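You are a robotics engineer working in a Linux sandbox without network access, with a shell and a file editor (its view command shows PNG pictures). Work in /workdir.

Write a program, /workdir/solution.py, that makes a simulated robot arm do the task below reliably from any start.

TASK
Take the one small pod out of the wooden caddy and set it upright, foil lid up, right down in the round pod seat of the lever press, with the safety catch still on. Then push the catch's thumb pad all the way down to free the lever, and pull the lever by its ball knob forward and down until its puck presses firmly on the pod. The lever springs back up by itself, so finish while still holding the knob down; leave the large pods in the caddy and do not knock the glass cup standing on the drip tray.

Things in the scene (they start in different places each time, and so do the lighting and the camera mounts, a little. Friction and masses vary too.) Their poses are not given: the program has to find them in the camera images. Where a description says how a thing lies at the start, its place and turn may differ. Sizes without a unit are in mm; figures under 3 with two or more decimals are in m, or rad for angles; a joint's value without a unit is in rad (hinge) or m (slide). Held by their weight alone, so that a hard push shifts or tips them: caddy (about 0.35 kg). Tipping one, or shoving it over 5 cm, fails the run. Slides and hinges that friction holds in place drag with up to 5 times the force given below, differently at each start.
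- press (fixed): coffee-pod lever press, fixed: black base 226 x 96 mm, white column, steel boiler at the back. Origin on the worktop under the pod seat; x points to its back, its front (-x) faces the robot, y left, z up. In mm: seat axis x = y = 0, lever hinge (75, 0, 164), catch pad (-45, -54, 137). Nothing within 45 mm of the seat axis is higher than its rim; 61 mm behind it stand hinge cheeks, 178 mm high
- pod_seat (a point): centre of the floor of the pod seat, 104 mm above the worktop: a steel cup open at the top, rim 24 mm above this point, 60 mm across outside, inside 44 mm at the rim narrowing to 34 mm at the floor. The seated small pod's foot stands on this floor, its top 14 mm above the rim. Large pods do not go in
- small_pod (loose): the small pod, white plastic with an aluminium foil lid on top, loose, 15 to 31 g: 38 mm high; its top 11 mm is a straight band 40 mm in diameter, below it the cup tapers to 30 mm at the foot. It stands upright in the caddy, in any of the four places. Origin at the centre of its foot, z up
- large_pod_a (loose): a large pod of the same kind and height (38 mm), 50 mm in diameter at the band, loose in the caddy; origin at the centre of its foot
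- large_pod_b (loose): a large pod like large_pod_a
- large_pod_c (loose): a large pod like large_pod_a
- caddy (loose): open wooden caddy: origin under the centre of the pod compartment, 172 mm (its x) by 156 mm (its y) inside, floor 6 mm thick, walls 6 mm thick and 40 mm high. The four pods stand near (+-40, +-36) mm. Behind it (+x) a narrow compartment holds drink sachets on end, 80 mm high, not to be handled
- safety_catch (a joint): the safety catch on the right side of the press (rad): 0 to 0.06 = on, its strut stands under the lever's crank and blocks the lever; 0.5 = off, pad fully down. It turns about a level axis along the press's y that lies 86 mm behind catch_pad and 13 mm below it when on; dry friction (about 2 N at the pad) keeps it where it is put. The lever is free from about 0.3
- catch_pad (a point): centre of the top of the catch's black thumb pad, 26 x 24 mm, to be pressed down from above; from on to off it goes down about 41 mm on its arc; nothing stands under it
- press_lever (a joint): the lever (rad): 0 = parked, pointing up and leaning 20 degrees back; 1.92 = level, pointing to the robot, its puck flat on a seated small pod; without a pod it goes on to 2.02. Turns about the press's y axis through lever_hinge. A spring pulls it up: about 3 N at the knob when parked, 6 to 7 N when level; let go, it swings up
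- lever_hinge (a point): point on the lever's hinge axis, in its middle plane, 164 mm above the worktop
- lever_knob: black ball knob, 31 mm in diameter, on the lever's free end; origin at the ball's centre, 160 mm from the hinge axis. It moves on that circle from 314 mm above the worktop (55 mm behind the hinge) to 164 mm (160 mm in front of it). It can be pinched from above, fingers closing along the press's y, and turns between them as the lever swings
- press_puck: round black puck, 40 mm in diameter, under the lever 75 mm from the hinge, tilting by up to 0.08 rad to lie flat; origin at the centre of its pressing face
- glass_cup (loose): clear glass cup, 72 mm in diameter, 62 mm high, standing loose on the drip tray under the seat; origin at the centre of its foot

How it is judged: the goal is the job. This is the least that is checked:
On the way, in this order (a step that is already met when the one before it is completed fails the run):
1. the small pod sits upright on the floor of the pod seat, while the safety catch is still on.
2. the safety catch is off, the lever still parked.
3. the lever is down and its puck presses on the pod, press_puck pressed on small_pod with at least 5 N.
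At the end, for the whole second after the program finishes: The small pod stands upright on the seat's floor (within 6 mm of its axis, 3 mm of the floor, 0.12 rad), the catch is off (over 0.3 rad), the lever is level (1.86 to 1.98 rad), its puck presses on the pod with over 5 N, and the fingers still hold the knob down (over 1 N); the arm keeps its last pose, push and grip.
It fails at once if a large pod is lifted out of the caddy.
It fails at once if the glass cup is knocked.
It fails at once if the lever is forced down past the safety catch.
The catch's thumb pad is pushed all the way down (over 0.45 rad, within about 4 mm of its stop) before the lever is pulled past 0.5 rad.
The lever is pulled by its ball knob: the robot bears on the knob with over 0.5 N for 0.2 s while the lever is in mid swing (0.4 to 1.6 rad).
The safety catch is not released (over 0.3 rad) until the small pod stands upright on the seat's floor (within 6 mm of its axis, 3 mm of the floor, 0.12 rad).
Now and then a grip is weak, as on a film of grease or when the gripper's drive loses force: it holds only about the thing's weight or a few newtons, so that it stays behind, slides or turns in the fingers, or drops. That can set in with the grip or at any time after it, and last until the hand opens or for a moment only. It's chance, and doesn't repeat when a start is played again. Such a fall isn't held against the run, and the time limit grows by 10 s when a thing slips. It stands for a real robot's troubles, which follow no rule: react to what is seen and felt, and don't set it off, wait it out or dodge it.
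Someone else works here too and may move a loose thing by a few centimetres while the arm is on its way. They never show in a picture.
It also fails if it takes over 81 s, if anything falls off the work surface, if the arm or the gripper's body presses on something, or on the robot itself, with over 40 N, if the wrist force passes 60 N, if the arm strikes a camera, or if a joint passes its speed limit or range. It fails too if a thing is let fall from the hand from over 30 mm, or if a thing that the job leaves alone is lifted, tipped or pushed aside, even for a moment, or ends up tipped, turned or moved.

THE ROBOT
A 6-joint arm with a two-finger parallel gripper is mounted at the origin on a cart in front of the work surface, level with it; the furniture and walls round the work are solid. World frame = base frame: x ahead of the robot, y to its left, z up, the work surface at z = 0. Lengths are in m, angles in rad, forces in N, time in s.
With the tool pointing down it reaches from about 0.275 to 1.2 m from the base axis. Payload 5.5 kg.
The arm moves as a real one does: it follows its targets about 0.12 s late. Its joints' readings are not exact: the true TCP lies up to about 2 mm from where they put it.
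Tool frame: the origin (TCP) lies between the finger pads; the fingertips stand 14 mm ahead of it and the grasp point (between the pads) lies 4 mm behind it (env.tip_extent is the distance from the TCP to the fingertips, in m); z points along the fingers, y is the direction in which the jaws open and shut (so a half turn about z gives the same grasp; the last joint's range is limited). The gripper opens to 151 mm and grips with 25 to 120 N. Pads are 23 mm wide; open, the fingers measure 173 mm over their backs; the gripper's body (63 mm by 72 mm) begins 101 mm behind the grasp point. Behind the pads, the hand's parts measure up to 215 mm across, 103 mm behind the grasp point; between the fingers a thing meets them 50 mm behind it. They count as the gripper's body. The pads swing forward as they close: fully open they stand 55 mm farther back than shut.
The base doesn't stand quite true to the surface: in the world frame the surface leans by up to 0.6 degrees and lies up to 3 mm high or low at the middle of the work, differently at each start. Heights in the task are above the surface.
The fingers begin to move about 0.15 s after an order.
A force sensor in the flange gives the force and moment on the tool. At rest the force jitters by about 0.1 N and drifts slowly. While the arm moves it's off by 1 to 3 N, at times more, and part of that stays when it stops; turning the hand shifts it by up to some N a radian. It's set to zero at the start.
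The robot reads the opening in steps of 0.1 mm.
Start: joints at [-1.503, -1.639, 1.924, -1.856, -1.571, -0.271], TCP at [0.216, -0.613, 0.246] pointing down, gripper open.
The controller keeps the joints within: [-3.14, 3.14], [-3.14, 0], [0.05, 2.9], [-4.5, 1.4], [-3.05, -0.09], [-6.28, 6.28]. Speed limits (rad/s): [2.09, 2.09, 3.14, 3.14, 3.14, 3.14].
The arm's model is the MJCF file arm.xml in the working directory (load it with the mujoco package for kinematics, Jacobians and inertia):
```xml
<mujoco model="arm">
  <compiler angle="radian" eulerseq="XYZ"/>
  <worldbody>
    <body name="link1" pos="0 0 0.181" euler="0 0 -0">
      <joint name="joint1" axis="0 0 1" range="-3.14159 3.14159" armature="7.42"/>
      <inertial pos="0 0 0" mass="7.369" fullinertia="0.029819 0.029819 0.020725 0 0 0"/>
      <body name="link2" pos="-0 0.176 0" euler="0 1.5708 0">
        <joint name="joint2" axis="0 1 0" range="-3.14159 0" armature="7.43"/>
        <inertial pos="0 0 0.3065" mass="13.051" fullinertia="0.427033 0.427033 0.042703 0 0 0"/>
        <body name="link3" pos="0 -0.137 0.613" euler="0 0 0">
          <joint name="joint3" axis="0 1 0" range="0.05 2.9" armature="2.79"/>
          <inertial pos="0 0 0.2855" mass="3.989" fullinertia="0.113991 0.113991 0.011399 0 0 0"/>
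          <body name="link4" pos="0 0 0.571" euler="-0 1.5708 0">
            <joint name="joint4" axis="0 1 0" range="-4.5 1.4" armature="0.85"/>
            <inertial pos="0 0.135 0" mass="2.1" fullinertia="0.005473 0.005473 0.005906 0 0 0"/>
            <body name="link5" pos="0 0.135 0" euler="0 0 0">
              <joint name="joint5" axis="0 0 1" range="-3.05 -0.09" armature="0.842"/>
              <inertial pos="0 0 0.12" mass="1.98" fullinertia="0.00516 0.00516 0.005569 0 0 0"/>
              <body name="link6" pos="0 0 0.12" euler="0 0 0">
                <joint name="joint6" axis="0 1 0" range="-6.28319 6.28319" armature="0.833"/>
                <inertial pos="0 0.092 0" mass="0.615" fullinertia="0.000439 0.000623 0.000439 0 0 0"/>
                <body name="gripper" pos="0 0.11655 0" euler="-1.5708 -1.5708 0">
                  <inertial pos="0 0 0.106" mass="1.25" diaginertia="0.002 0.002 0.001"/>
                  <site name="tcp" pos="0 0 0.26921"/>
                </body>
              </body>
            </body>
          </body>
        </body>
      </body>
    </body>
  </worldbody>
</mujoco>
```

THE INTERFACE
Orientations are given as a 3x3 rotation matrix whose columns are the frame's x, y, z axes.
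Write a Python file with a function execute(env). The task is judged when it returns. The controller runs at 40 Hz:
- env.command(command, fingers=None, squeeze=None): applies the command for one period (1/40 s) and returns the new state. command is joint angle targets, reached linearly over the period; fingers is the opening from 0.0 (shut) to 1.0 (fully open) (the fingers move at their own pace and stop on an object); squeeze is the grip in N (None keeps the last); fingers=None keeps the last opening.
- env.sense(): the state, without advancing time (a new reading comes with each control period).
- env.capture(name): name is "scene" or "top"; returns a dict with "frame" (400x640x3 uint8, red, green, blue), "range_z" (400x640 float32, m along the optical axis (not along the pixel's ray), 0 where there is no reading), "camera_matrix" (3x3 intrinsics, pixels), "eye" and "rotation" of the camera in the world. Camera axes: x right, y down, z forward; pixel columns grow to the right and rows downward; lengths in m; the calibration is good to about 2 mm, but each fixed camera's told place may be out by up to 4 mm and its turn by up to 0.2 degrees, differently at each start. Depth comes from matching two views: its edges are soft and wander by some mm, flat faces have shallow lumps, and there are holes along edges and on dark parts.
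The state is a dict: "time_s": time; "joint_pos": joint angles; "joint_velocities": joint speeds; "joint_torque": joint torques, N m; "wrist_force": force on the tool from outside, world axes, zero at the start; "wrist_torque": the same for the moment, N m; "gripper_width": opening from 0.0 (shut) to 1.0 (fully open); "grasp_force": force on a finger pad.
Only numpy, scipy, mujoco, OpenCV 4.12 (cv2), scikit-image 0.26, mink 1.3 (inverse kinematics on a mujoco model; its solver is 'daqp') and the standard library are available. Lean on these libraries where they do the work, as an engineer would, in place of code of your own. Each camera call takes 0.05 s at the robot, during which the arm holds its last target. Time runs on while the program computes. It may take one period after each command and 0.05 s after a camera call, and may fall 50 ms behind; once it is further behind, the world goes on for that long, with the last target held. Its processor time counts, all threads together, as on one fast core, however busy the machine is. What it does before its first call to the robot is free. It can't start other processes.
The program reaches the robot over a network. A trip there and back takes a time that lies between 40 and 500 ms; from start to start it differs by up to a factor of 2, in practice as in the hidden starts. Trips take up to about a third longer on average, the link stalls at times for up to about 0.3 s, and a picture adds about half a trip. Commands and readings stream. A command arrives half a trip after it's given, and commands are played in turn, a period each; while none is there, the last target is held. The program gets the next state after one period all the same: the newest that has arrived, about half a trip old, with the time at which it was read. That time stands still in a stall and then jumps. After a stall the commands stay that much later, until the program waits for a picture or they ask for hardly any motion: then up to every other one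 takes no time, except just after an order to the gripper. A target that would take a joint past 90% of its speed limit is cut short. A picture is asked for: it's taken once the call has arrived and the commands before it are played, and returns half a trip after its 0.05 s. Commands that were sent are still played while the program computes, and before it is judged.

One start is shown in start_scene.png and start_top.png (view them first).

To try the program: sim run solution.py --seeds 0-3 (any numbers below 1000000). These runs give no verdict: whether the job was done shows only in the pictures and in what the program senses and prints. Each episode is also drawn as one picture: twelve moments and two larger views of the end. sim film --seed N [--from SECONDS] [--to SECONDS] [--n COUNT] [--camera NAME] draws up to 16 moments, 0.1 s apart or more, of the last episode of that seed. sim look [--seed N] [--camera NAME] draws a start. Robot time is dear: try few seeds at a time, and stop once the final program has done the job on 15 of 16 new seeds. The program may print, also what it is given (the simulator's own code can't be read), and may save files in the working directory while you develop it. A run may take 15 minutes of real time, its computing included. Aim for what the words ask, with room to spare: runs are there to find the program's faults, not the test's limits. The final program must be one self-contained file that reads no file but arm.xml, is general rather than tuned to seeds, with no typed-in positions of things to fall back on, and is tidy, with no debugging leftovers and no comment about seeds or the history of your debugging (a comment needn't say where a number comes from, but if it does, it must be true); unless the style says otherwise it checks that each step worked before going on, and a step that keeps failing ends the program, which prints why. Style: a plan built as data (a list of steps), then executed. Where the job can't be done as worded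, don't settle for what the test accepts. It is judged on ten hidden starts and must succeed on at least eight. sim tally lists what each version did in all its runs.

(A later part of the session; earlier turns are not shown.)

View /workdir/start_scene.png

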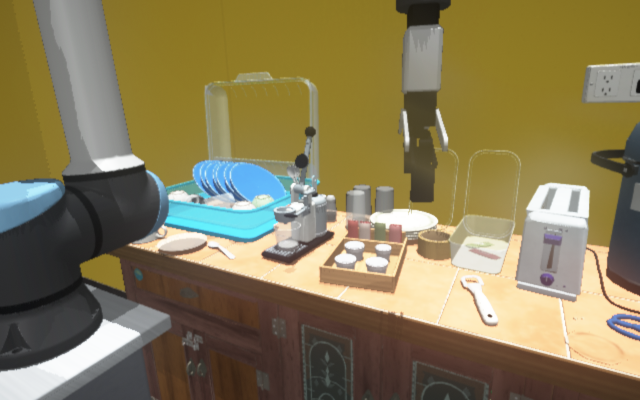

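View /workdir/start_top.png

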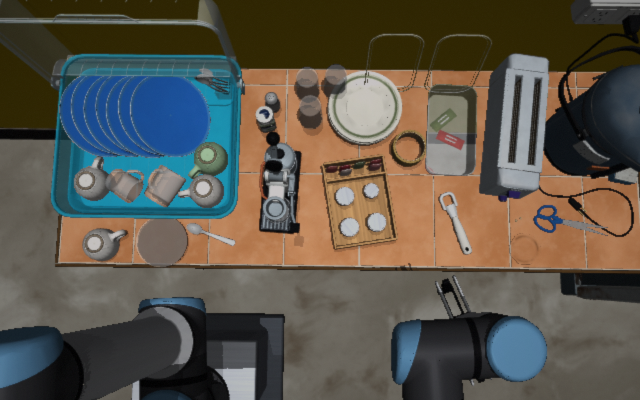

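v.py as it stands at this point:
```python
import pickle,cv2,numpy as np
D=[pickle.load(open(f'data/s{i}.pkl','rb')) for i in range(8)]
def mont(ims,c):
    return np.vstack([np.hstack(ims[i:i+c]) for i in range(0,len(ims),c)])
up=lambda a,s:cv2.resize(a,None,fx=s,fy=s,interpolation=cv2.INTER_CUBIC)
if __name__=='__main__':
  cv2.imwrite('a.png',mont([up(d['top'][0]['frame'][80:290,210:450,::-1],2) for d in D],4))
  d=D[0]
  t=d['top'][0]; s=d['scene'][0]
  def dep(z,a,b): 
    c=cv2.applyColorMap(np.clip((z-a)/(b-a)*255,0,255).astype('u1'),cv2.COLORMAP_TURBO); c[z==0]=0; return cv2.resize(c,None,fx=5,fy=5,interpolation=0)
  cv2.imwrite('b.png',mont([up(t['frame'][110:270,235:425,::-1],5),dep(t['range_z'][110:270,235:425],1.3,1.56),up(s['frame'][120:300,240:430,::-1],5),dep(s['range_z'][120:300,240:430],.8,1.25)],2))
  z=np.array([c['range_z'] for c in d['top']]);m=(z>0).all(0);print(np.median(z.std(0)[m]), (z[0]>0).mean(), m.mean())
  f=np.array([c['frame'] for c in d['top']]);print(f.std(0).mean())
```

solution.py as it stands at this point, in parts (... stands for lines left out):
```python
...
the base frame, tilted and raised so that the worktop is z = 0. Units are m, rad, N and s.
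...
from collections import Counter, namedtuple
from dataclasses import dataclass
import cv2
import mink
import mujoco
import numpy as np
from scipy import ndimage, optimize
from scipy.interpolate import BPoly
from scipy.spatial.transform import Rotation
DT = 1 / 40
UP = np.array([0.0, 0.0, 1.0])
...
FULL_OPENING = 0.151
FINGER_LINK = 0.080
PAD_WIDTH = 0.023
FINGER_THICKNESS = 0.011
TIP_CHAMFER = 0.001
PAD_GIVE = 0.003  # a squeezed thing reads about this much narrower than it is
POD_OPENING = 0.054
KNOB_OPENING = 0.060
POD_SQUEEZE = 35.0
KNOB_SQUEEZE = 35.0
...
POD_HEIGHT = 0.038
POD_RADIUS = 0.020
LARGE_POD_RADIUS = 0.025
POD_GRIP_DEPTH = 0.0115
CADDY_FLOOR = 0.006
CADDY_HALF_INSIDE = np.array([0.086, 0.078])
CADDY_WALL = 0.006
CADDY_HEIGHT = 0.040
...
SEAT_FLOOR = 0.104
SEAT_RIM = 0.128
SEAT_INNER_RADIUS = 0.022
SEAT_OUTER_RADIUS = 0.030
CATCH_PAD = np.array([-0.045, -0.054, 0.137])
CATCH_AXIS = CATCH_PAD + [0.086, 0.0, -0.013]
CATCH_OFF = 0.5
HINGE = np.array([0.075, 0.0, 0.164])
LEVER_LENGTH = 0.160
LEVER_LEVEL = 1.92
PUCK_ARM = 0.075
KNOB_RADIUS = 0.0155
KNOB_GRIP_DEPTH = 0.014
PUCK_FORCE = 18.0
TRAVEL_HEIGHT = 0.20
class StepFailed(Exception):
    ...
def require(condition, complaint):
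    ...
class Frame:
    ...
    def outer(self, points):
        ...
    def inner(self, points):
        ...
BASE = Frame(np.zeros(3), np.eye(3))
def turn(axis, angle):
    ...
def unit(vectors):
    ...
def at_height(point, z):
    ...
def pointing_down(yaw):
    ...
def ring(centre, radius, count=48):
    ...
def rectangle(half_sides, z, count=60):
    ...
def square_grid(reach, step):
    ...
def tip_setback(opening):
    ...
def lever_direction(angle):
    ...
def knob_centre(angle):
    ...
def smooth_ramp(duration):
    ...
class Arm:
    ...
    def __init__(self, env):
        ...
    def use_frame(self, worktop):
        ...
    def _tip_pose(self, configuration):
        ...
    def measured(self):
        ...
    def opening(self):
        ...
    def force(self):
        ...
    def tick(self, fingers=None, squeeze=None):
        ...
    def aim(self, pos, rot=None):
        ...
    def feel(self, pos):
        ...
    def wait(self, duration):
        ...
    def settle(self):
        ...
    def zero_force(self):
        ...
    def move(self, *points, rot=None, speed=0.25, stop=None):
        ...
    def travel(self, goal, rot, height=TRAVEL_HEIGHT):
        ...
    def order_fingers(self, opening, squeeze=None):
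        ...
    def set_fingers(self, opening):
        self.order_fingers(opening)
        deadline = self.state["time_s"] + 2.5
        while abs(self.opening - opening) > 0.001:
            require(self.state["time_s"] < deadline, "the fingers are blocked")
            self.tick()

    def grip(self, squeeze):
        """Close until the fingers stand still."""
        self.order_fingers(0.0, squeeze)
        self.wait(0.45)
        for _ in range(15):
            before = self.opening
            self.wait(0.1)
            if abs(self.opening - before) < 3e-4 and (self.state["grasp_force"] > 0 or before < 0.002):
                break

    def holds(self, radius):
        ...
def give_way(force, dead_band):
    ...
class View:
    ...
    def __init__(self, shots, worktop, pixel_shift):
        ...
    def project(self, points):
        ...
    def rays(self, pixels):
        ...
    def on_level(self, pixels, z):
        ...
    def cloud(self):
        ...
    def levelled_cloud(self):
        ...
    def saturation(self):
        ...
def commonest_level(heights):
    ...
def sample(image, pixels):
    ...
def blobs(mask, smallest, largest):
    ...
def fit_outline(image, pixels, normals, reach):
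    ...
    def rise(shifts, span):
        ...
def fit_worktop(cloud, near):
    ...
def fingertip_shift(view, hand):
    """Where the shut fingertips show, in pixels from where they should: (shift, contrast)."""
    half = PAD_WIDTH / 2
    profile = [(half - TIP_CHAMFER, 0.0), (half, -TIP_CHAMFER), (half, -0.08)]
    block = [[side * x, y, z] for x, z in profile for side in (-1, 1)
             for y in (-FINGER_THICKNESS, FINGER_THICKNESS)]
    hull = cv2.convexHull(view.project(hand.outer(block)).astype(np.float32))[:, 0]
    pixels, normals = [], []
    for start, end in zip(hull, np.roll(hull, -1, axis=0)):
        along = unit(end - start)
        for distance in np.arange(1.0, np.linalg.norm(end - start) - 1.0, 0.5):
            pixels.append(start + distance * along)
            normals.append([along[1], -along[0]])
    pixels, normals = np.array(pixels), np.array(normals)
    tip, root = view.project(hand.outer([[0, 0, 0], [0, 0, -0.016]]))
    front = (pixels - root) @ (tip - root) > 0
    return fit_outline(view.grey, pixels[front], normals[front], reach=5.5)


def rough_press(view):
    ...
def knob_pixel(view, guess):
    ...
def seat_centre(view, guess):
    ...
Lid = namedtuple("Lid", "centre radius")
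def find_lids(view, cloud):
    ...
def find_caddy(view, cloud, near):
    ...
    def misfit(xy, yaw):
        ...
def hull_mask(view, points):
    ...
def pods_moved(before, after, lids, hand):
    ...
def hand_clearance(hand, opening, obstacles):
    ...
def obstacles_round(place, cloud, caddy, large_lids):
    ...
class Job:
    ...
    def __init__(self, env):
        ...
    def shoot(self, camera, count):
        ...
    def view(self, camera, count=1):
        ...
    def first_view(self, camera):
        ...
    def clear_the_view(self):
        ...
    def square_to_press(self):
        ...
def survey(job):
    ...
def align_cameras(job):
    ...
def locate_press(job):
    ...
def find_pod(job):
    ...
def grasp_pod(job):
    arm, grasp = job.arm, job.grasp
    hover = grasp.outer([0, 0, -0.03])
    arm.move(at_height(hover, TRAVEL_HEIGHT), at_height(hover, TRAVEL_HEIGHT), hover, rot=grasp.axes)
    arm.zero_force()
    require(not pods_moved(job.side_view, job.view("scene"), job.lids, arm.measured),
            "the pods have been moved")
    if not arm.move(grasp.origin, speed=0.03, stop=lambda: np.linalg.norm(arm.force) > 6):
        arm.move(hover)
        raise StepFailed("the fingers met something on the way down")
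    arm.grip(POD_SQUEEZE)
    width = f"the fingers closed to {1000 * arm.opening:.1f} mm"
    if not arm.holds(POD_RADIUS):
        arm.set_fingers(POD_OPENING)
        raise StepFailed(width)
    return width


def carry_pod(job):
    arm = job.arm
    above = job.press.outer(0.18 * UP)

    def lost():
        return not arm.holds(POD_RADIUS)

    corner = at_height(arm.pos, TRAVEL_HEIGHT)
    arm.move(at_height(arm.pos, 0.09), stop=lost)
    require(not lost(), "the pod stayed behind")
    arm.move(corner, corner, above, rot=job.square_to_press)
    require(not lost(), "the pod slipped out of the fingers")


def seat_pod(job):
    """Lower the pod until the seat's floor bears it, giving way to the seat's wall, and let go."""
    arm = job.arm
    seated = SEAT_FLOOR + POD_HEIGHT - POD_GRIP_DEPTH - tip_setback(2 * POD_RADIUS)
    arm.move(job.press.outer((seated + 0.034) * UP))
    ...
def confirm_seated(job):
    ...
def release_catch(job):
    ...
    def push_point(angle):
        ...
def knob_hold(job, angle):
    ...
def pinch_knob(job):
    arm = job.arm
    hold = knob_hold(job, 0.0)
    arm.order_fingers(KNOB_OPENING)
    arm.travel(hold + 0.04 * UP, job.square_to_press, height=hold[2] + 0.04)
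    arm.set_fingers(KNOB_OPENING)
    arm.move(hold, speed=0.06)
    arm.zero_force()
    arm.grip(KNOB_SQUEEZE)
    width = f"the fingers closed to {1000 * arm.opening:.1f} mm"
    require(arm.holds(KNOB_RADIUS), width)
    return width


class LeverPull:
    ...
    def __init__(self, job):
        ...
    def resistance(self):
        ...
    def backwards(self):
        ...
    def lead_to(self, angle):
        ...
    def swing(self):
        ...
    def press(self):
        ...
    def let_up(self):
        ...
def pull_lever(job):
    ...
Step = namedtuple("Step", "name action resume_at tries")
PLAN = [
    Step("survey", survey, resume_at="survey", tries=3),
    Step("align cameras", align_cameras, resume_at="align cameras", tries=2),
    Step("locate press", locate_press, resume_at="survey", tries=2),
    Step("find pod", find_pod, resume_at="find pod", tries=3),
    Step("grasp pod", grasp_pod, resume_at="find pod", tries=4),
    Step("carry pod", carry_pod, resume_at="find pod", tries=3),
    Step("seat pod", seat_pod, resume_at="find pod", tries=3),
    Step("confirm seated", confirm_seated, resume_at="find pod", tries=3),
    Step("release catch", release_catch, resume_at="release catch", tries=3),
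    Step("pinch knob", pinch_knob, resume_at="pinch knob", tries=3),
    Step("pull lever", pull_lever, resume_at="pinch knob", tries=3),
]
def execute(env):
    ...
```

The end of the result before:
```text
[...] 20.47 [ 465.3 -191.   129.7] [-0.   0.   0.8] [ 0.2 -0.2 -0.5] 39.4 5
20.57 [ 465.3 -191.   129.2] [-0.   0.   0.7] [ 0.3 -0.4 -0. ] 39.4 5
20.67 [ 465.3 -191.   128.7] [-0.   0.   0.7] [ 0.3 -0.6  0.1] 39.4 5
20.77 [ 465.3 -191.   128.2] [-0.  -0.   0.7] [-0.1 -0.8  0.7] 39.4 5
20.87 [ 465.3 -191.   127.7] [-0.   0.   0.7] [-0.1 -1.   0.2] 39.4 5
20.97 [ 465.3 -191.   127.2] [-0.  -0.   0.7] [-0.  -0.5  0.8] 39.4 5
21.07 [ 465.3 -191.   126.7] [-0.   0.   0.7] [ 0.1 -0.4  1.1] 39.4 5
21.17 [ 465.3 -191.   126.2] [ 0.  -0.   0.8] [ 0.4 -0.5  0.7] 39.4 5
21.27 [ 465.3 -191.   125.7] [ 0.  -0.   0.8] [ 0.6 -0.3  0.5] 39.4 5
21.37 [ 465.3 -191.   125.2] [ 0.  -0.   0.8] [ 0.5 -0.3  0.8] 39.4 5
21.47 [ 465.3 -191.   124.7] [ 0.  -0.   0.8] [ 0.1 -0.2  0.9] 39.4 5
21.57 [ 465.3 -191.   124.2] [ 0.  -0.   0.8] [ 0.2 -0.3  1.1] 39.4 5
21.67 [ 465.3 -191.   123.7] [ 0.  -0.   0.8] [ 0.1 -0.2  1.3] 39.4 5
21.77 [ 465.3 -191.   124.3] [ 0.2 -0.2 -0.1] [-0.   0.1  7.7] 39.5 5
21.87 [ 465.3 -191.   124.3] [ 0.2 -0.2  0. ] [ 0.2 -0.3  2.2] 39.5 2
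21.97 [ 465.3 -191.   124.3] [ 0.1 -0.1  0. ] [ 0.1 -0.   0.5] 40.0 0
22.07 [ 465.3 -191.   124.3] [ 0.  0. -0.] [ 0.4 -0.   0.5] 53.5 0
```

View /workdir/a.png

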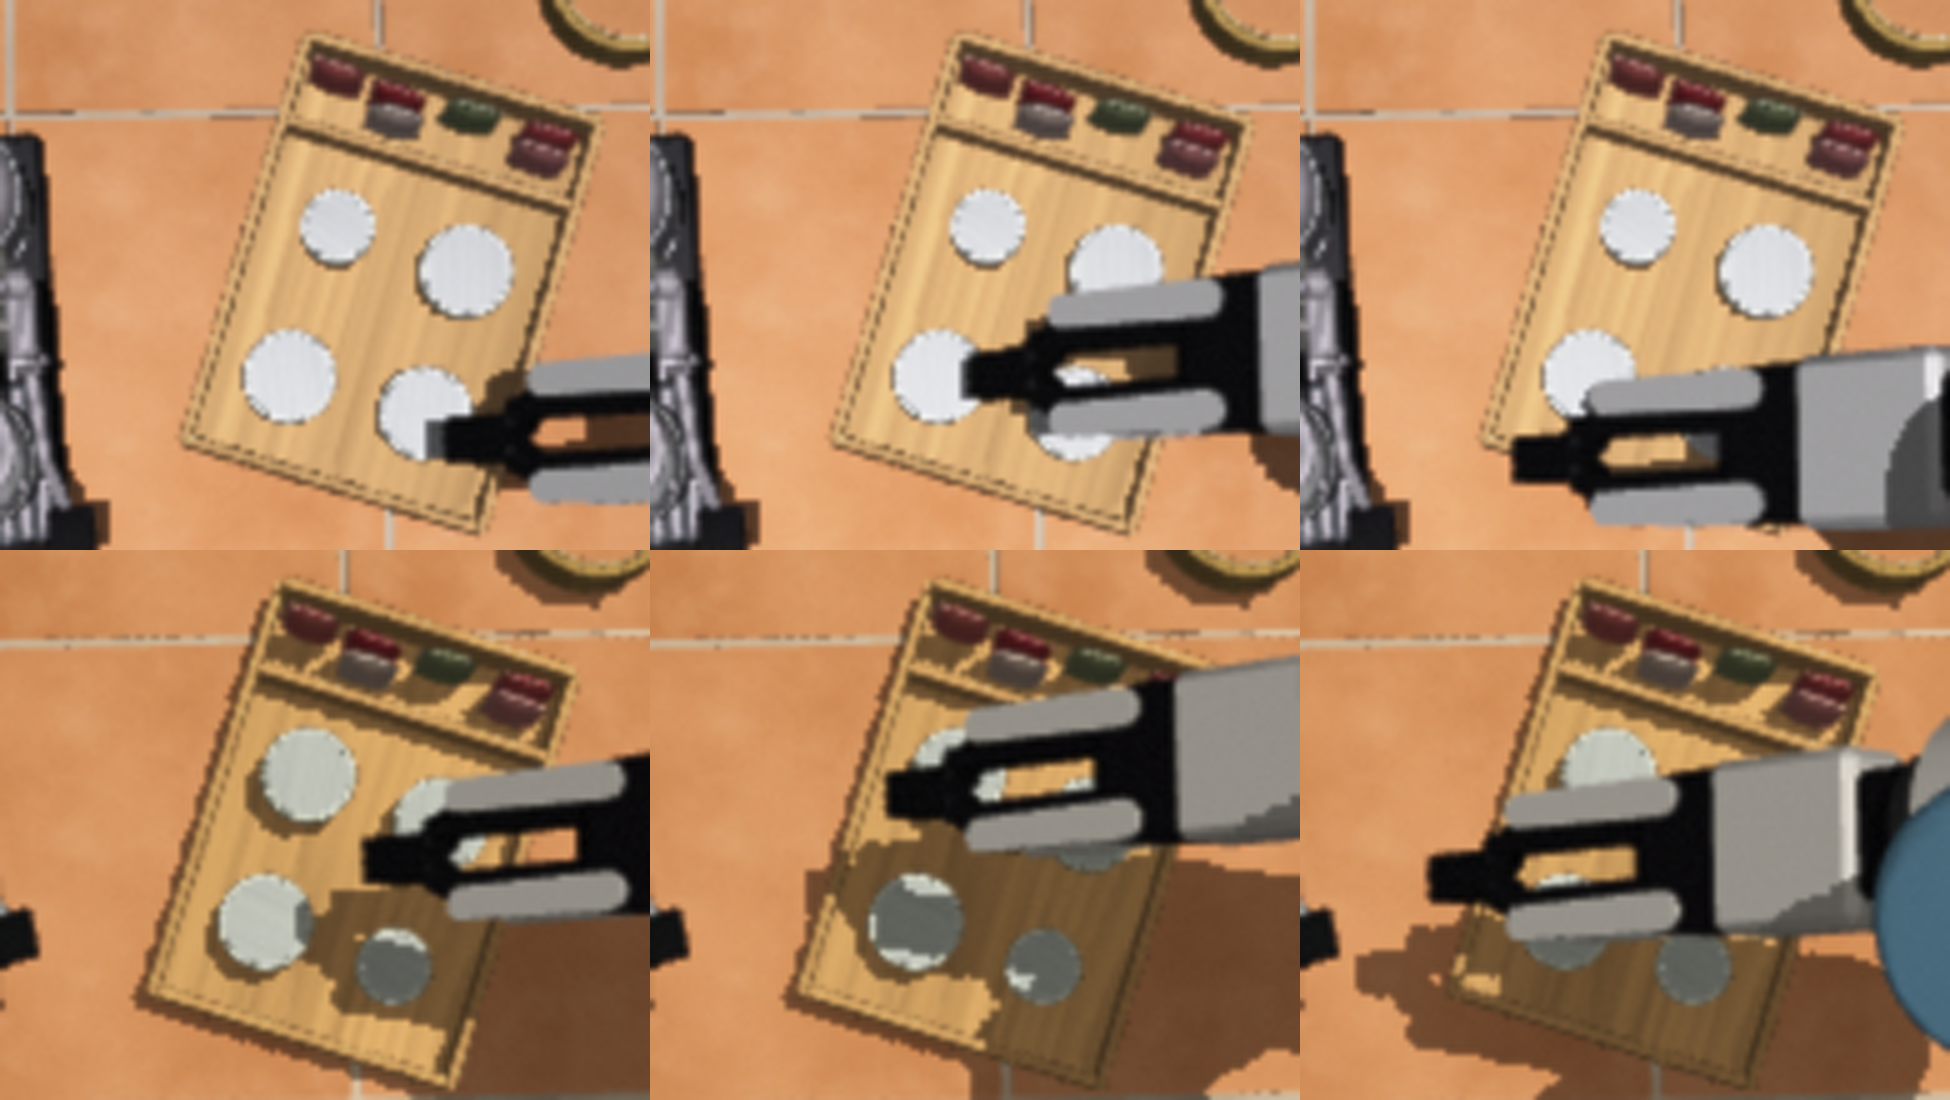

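```bash
cd /workdir; python - <<'E'
s=open('solution.py').read()
s=s.replace('''    return fit_outline(view.grey, pixels[front], normals[front], reach=5.5)''','''    # Cutting off all but near-black hides the fingers' shadow; it also moves their edge inwards.
    black = np.percentile(sample(view.grey, root + square_grid(7, 1)), 20)
    darks = np.clip(view.grey, black, black + 40)
    return fit_outline(darks, (pixels - 0.3 * normals)[front], normals[front], reach=5.5)''')
s=s.replace('''        """Close until the fingers stand still."""
        self.order_fingers(0.0, squeeze)
        self.wait(0.45)
''','''        """Close gently on a thing of this radius, until the fingers stand still."""
        for opening in np.arange(self.opening, 2 * radius - PAD_GIVE, -0.04 * DT):
            self.order_fingers(opening, squeeze)
        self.order_fingers(0.0, squeeze)
        self.wait(0.3)
''').replace("def grip(self, squeeze)","def grip(self, radius, squeeze)").replace("grip(POD_SQ","grip(POD_RADIUS, POD_SQ").replace("grip(KNOB_SQ","grip(KNOB_RADIUS, KNOB_SQ")
s=s.replace('''
    def lost():
        return not arm.holds(POD_RADIUS)

    corner = at_height(arm.pos, TRAVEL_HEIGHT)
    arm.move(at_height(arm.pos, 0.09), stop=lost)
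    require(not lost(), "the pod stayed behind")
    arm.move(corner, corner, above, rot=job.square_to_press)
    require(not lost(), "the pod slipped out of the fingers")
''','''    corner = at_height(arm.pos, TRAVEL_HEIGHT)
    arm.move(arm.pos + 0.02 * UP)
    arm.move(corner, corner, above, rot=job.square_to_press)
    require(arm.holds(POD_RADIUS), "the pod slipped out of the fingers")
''')
s=s.replace('''    if not arm.holds(POD_RADIUS):
        arm.set''','''    if not (arm.holds(POD_RADIUS) and arm.state["grasp_force"] > POD_SQUEEZE / 2):
        arm.set''')
open('solution.py','w').write(s)
E
cat > drop.py <<'E'

def _drop(job):
    a=job.arm; k=int(abs(job.first_shots['top'][0]['eye'][0]*1e7)%1e6)
    n={277230:22,533058:28,186091:32,378410:36,375916:39,245974:42}.get(k,24+k%18); old=a.aim; c=[0]
    def aim(*x):
        old(*x); c[0]+=1
        if c[0]==n: a.order_fingers(.043); print('   drop at',a.pos.round(3))
    a.aim=aim
    try: carry_pod(job)
    except StepFailed: pass
    job.clear_the_view()
    for i in range(2): job.view('scene'); job.view('top',2); a.wait(1)
PLAN[5:]=[Step('drop',_drop,'drop',1)]
E
cat solution.py drop.py tail.py > dev.py; sim run dev.py --seeds 2-7 | grep -v drawn
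cat > o4.py <<'E'
from v import *
import sys
ims=[]
for f in sys.argv[1:]:
  r=pickle.load(open(f'data/r_{f}.pkl','rb')); S=[c for s,n,c in r['shots'] if s=='drop']; pickle.dump(r,open(f'data/drop_{f}.pkl','wb'))
  ims+=[up(S[-1]['frame'][125:275,250:430,::-1],3),up(S[-3]['frame'][170:320,250:430,::-1],3)]
  print((abs(S[1]['frame'].astype(int)-S[-1]['frame']).max(2)>50).sum())
cv2.imwrite('a.png',mont(ims,4))
E
python o4.py 245974 277230 533058 186091 378410 375916
```

View /workdir/a.png

```text
seed 2: ran (18.02 s, 0.19 s of it while the program computed)
  peaks (forces smoothed over 0.04 s; joint_speed as a share of its limit): {'wrist_N': 8.67, 'joint_speed': 0.53}
  printed:
      0.5 s  survey: done
          fingertip_shift (array([ 0.55, -1.85]), 37)
          fingertip_shift (array([0. , 0.7]), 38)
          fingertip_shift (array([ 0.75, -1.6 ]), 37)
          fingertip_shift (array([-0.15,  0.6 ]), 37)
          fingertip_shift (array([ 0.55, -1.5 ]), 37)
          fingertip_shift (array([-0.15,  0.55]), 36)
      4.2 s  align cameras: done
      4.2 s  locate press: seat at [ 0.4531 -0.1934], turned -0.117 rad
      6.7 s  find pod: at [ 0.4215 -0.3644  0.044 ], 9.3 mm of room
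     10.5 s  grasp pod: the fingers closed to 37.3 mm
       drop at [ 0.429 -0.323  0.187]
     16.6 s  drop: done
    data/r_245974.pkl [0.     0.     0.0018] [-0.003  -0.0088  1.    ]
seed 3: ran (18.38 s, 0.12 s of it while the program computed)
  peaks (forces smoothed over 0.04 s; joint_speed as a share of its limit): {'wrist_N': 8.71, 'joint_speed': 0.51}
  printed:
      0.5 s  survey: done
          fingertip_shift (array([ 1.95, -0.2 ]), 37)
          fingertip_shift (array([0.5 , 0.15]), 38)
          fingertip_shift (array([2.05, 0.1 ]), 36)
          fingertip_shift (array([0.35, 0.2 ]), 38)
          fingertip_shift (array([ 2.3 , -0.05]), 39)
          fingertip_shift (array([0.2, 0.3]), 37)
      4.1 s  align cameras: done
      4.1 s  locate press: seat at [ 0.4101 -0.206 ], turned 0.065 rad
      6.7 s  find pod: at [ 0.5298 -0.3995  0.044 ], 7.3 mm of room
     10.8 s  grasp pod: the fingers closed to 37.4 mm
       drop at [ 0.53  -0.4    0.065]
     17.0 s  drop: done
    data/r_277230.pkl [ 0.      0.     -0.0063] [-8.9e-03 -2.0e-04  1.0e+00]
seed 4: ran (18.72 s, 0.21 s of it while the program computed)
  peaks (forces smoothed over 0.04 s; joint_speed as a share of its limit): {'wrist_N': 8.69, 'joint_speed': 0.51}
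  printed:
      0.6 s  survey: done
          fingertip_shift (array([0.8 , 1.95]), 35)
          fingertip_shift (array([0.25, 0.15]), 38)
          fingertip_shift (array([0.85, 1.8 ]), 37)
          fingertip_shift (array([-0.15,  0.2 ]), 38)
          fingertip_shift (array([0.85, 2.1 ]), 36)
          fingertip_shift (array([0.05, 0.15]), 38)
      4.5 s  align cameras: done
      4.5 s  locate press: seat at [ 0.5081 -0.1739], turned -0.120 rad
      7.0 s  find pod: at [ 0.5595 -0.3418  0.044 ], 9.5 mm of room
     11.1 s  grasp pod: the fingers closed to 37.3 mm
       drop at [ 0.559 -0.341  0.113]
     17.4 s  drop: done
    data/r_533058.pkl [0.     0.     0.0068] [0.0064 0.0016 1.    ]
seed 5: ran (19.97 s, 0.19 s of it while the program computed)
  peaks (forces smoothed over 0.04 s; joint_speed as a share of its limit): {'wrist_N': 8.23, 'joint_speed': 0.53}
  printed:
      0.6 s  survey: done
          fingertip_shift (array([0.55, 0.4 ]), 37)
          fingertip_shift (array([ 0.95, -0.15]), 38)
          fingertip_shift (array([0.65, 0.35]), 37)
          fingertip_shift (array([0.7, 0. ]), 37)
          fingertip_shift (array([0.6, 0.2]), 36)
          fingertip_shift (array([ 0.95, -0.1 ]), 38)
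      4.7 s  align cameras: done
      4.7 s  locate press: seat at [ 0.4789 -0.1903], turned -0.046 rad
      7.3 s  find pod: FAILED, there is no room for the fingers beside the pod
      7.9 s  find pod: at [ 0.5254 -0.4184  0.044 ], 9.2 mm of room
     12.0 s  grasp pod: the fingers closed to 37.4 mm
       drop at [ 0.525 -0.417  0.121]
     18.6 s  drop: done
    data/r_186091.pkl [-0.      0.      0.0013] [ 7.0e-04 -8.2e-03  1.0e+00]
seed 6: ran (18.87 s, 0.07 s of it while the program computed)
  peaks (forces smoothed over 0.04 s; joint_speed as a share of its limit): {'wrist_N': 8.1, 'joint_speed': 0.51}
  printed:
      0.6 s  survey: done
          fingertip_shift (array([ 1.3, -0.7]), 37)
          fingertip_shift (array([ 0.85, -1.35]), 38)
          fingertip_shift (array([ 1.25, -0.55]), 38)
          fingertip_shift (array([ 0.7, -1.1]), 38)
          fingertip_shift (array([ 1.15, -0.45]), 38)
          fingertip_shift (array([ 0.7 , -1.05]), 38)
      4.5 s  align cameras: done
      4.5 s  locate press: seat at [ 0.4555 -0.1819], turned -0.009 rad
      7.1 s  find pod: at [ 0.4441 -0.3848  0.044 ], 9.5 mm of room
     10.9 s  grasp pod: the fingers closed to 37.4 mm
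       drop at [ 0.445 -0.376  0.159]
     17.5 s  drop: done
    data/r_378410.pkl [ 0.     -0.      0.0053] [ 5.3e-03 -4.0e-04  1.0e+00]
seed 7: ran (18.57 s, 0.16 s of it while the program computed)
  peaks (forces smoothed over 0.04 s; joint_speed as a share of its limit): {'wrist_N': 7.65, 'joint_speed': 0.51}
  printed:
      0.6 s  survey: done
          fingertip_shift (array([ 0.55, -0.7 ]), 38)
          fingertip_shift (array([0.75, 1.2 ]), 38)
          fingertip_shift (array([ 0.5 , -0.75]), 38)
          fingertip_shift (array([0.8 , 0.95]), 38)
          fingertip_shift (array([ 0.65, -0.5 ]), 37)
          fingertip_shift (array([0.85, 0.9 ]), 37)
      4.3 s  align cameras: done
      4.3 s  locate press: seat at [ 0.4611 -0.1744], turned -0.063 rad
      6.8 s  find pod: at [ 0.4839 -0.3905  0.044 ], 11.0 mm of room
     10.7 s  grasp pod: the fingers closed to 37.3 mm
       drop at [ 0.482 -0.374  0.169]
     17.2 s  drop: done
    data/r_375916.pkl [-0.     -0.      0.0009] [-0.0091 -0.0101  0.9999]
6 run
0
1
1
0
0
0
```

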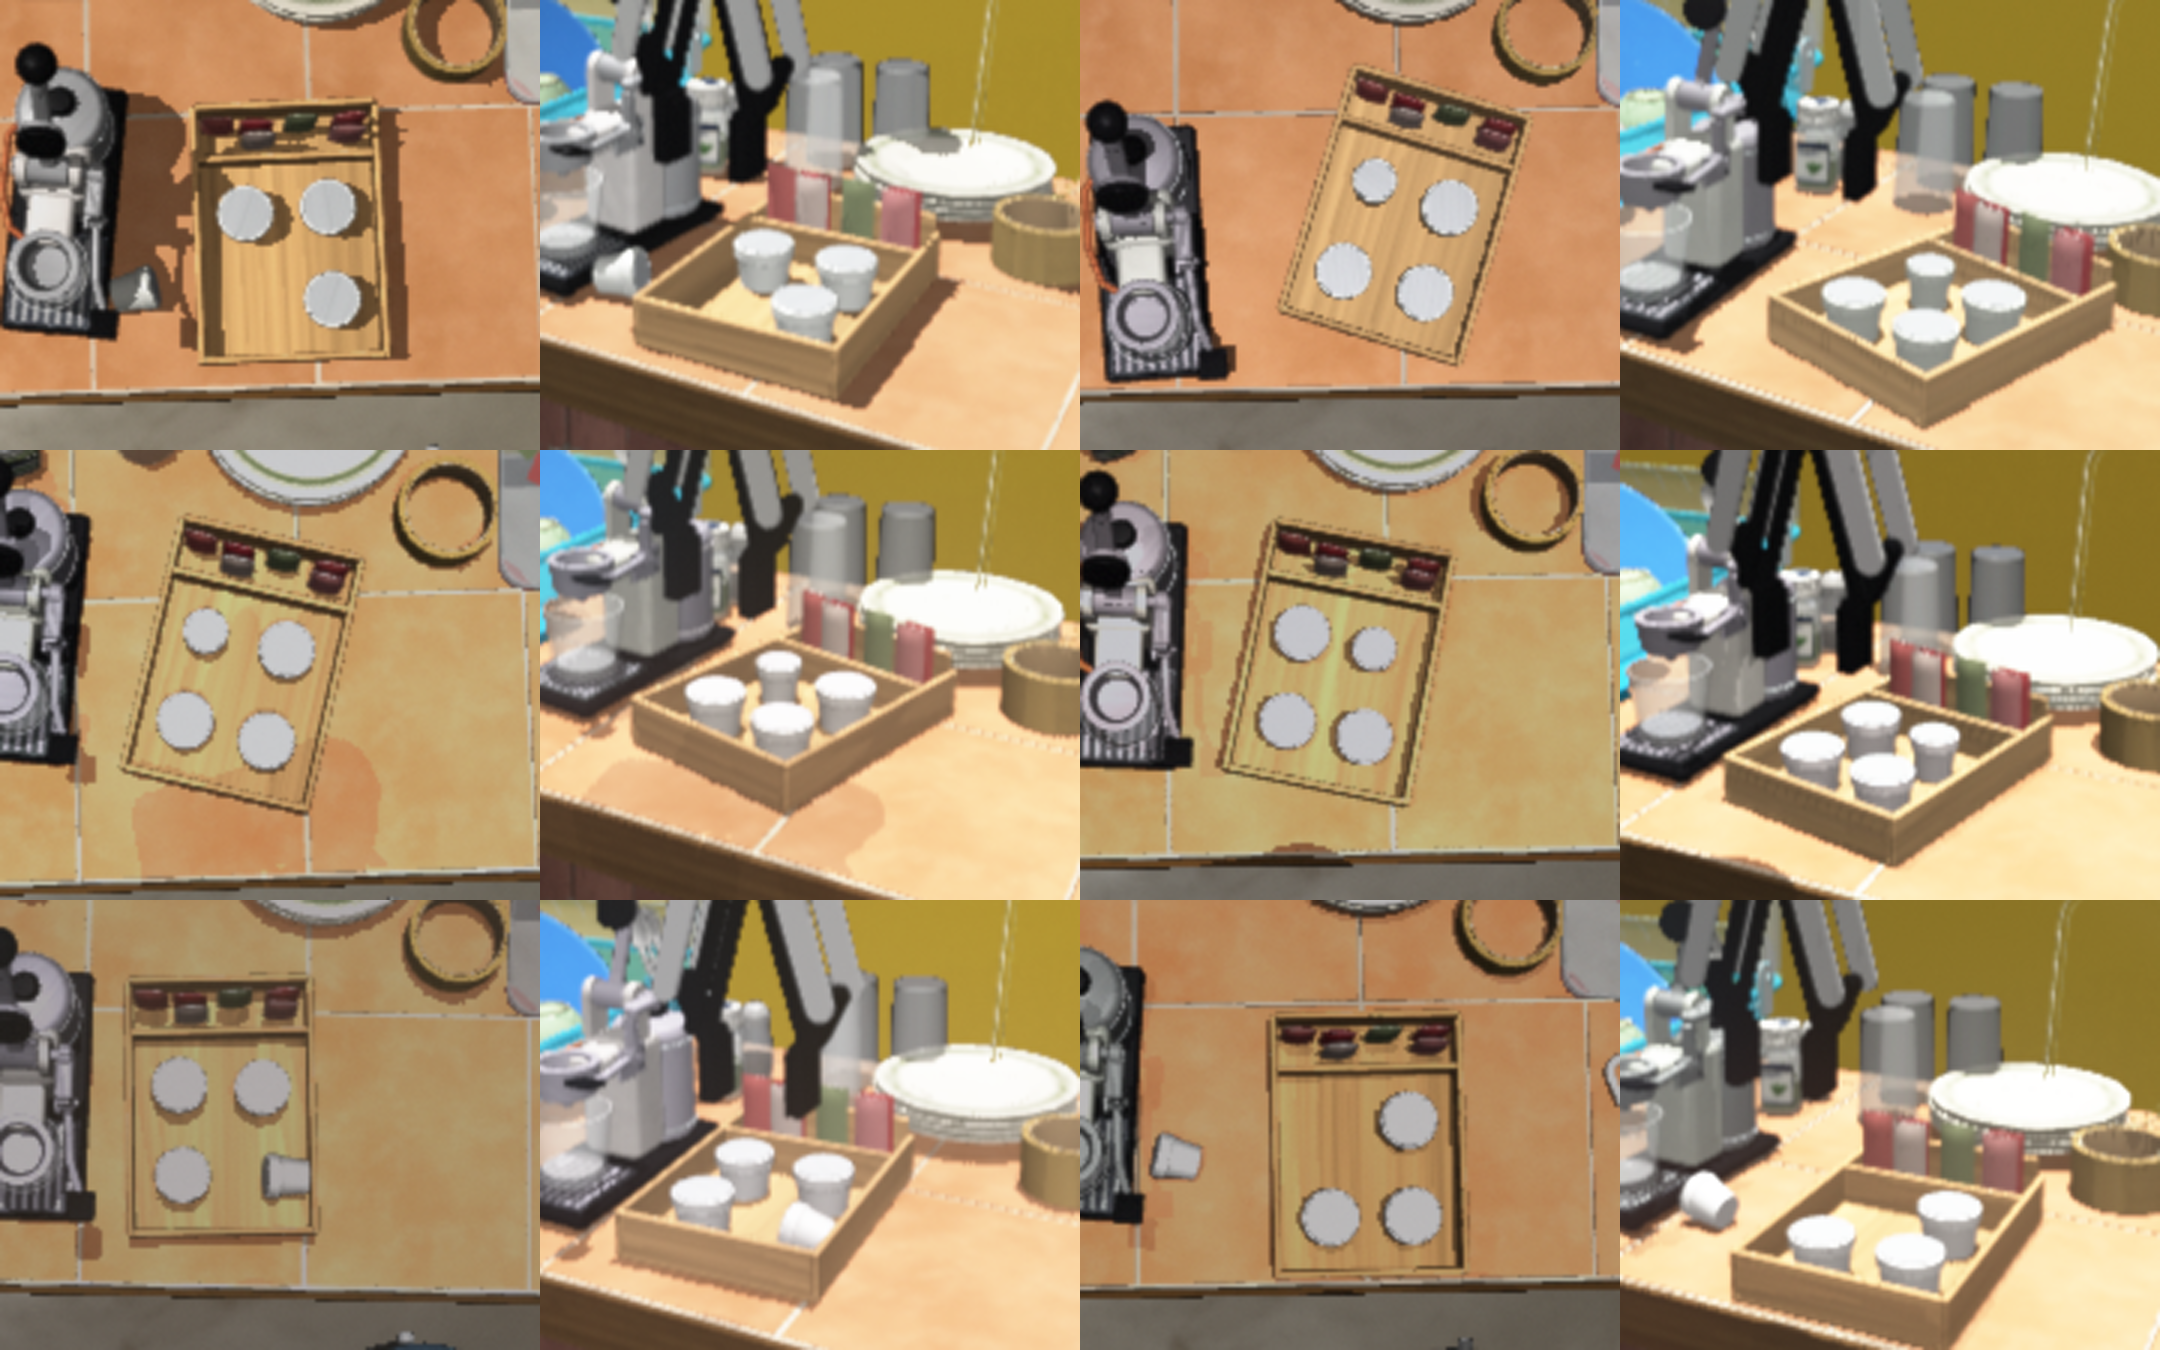

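```bash
cd /workdir; cat > o5.py <<'E'
from v import *
import solution as S, glob
from solution import *
fo=S.fit_outline; res={'top':[],'scene':[]}
for f in glob.glob('data/drop_*'):
  r=pickle.load(open(f,'rb')); sv=[c for s,n,c in r['shots'] if s=='survey' and n=='top']
  t=View(sv,BASE,0); w=fit_worktop(t.levelled_cloud(),rough_press(t).origin); p=rough_press(View(sv,w,0))
  sh=[(n,c) for s,n,c in r['shots'] if s=='align cameras']
  for i,(n,c) in enumerate(sh):
    h=Frame(p.origin+([0.0, -0.24, 0.17], [0.03, -0.18, 0.19], [-0.01, -0.13, 0.21])[i//2],turn("x", 0.8) @ pointing_down(-np.pi / 2)); v=View([c],w,0)
    def spy(im,px,nr,reach):
        px=px+.3*nr; out=[]
        for I in (im,v.grey):
          b=[]
          for ins in np.arange(-.6,1.5,.1):
            q=px-ins*nr; s,_=fo(I,q,nr,reach); b.append((np.arcsinh((sample(I,q+s+.7*nr)-sample(I,q+s-.7*nr))/30).mean(),ins,*s))
          out+=max(b)[1:]
        res[n].append(out+list(fo(im,px-.6*nr,nr,reach)[0]-fo(v.grey,px,nr,reach)[0]))
    S.fit_outline=spy; fingertip_shift(v,h)
for n,a in res.items():
  a=np.array(a); print(n,'inset clip',np.median(a[:,0]),'plain',np.median(a[:,3]),'diff',np.median(a[:,1:3]-a[:,4:6],0),np.median(a[:,6:],0))
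ims=[]
for f in ('407644','551319'):
  r=pickle.load(open(f'data/r_{f}.pkl','rb')); ims+=[up([c for s,n,c in r['shots'] if s=='confirm seated'][0]['frame'][180:260,230:310,::-1],8)]
cv2.imwrite('a.png',mont(ims,2))
E
python o5.py
```

View /workdir/a.png

```text
top inset clip 0.6999999999999998 plain 0.09999999999999987 diff [0.2 0. ] [ 0.35  -0.025]
scene inset clip 0.5499999999999997 plain -0.15000000000000008 diff [-0.075  0.025] [ 0.025 -0.05 ]
```

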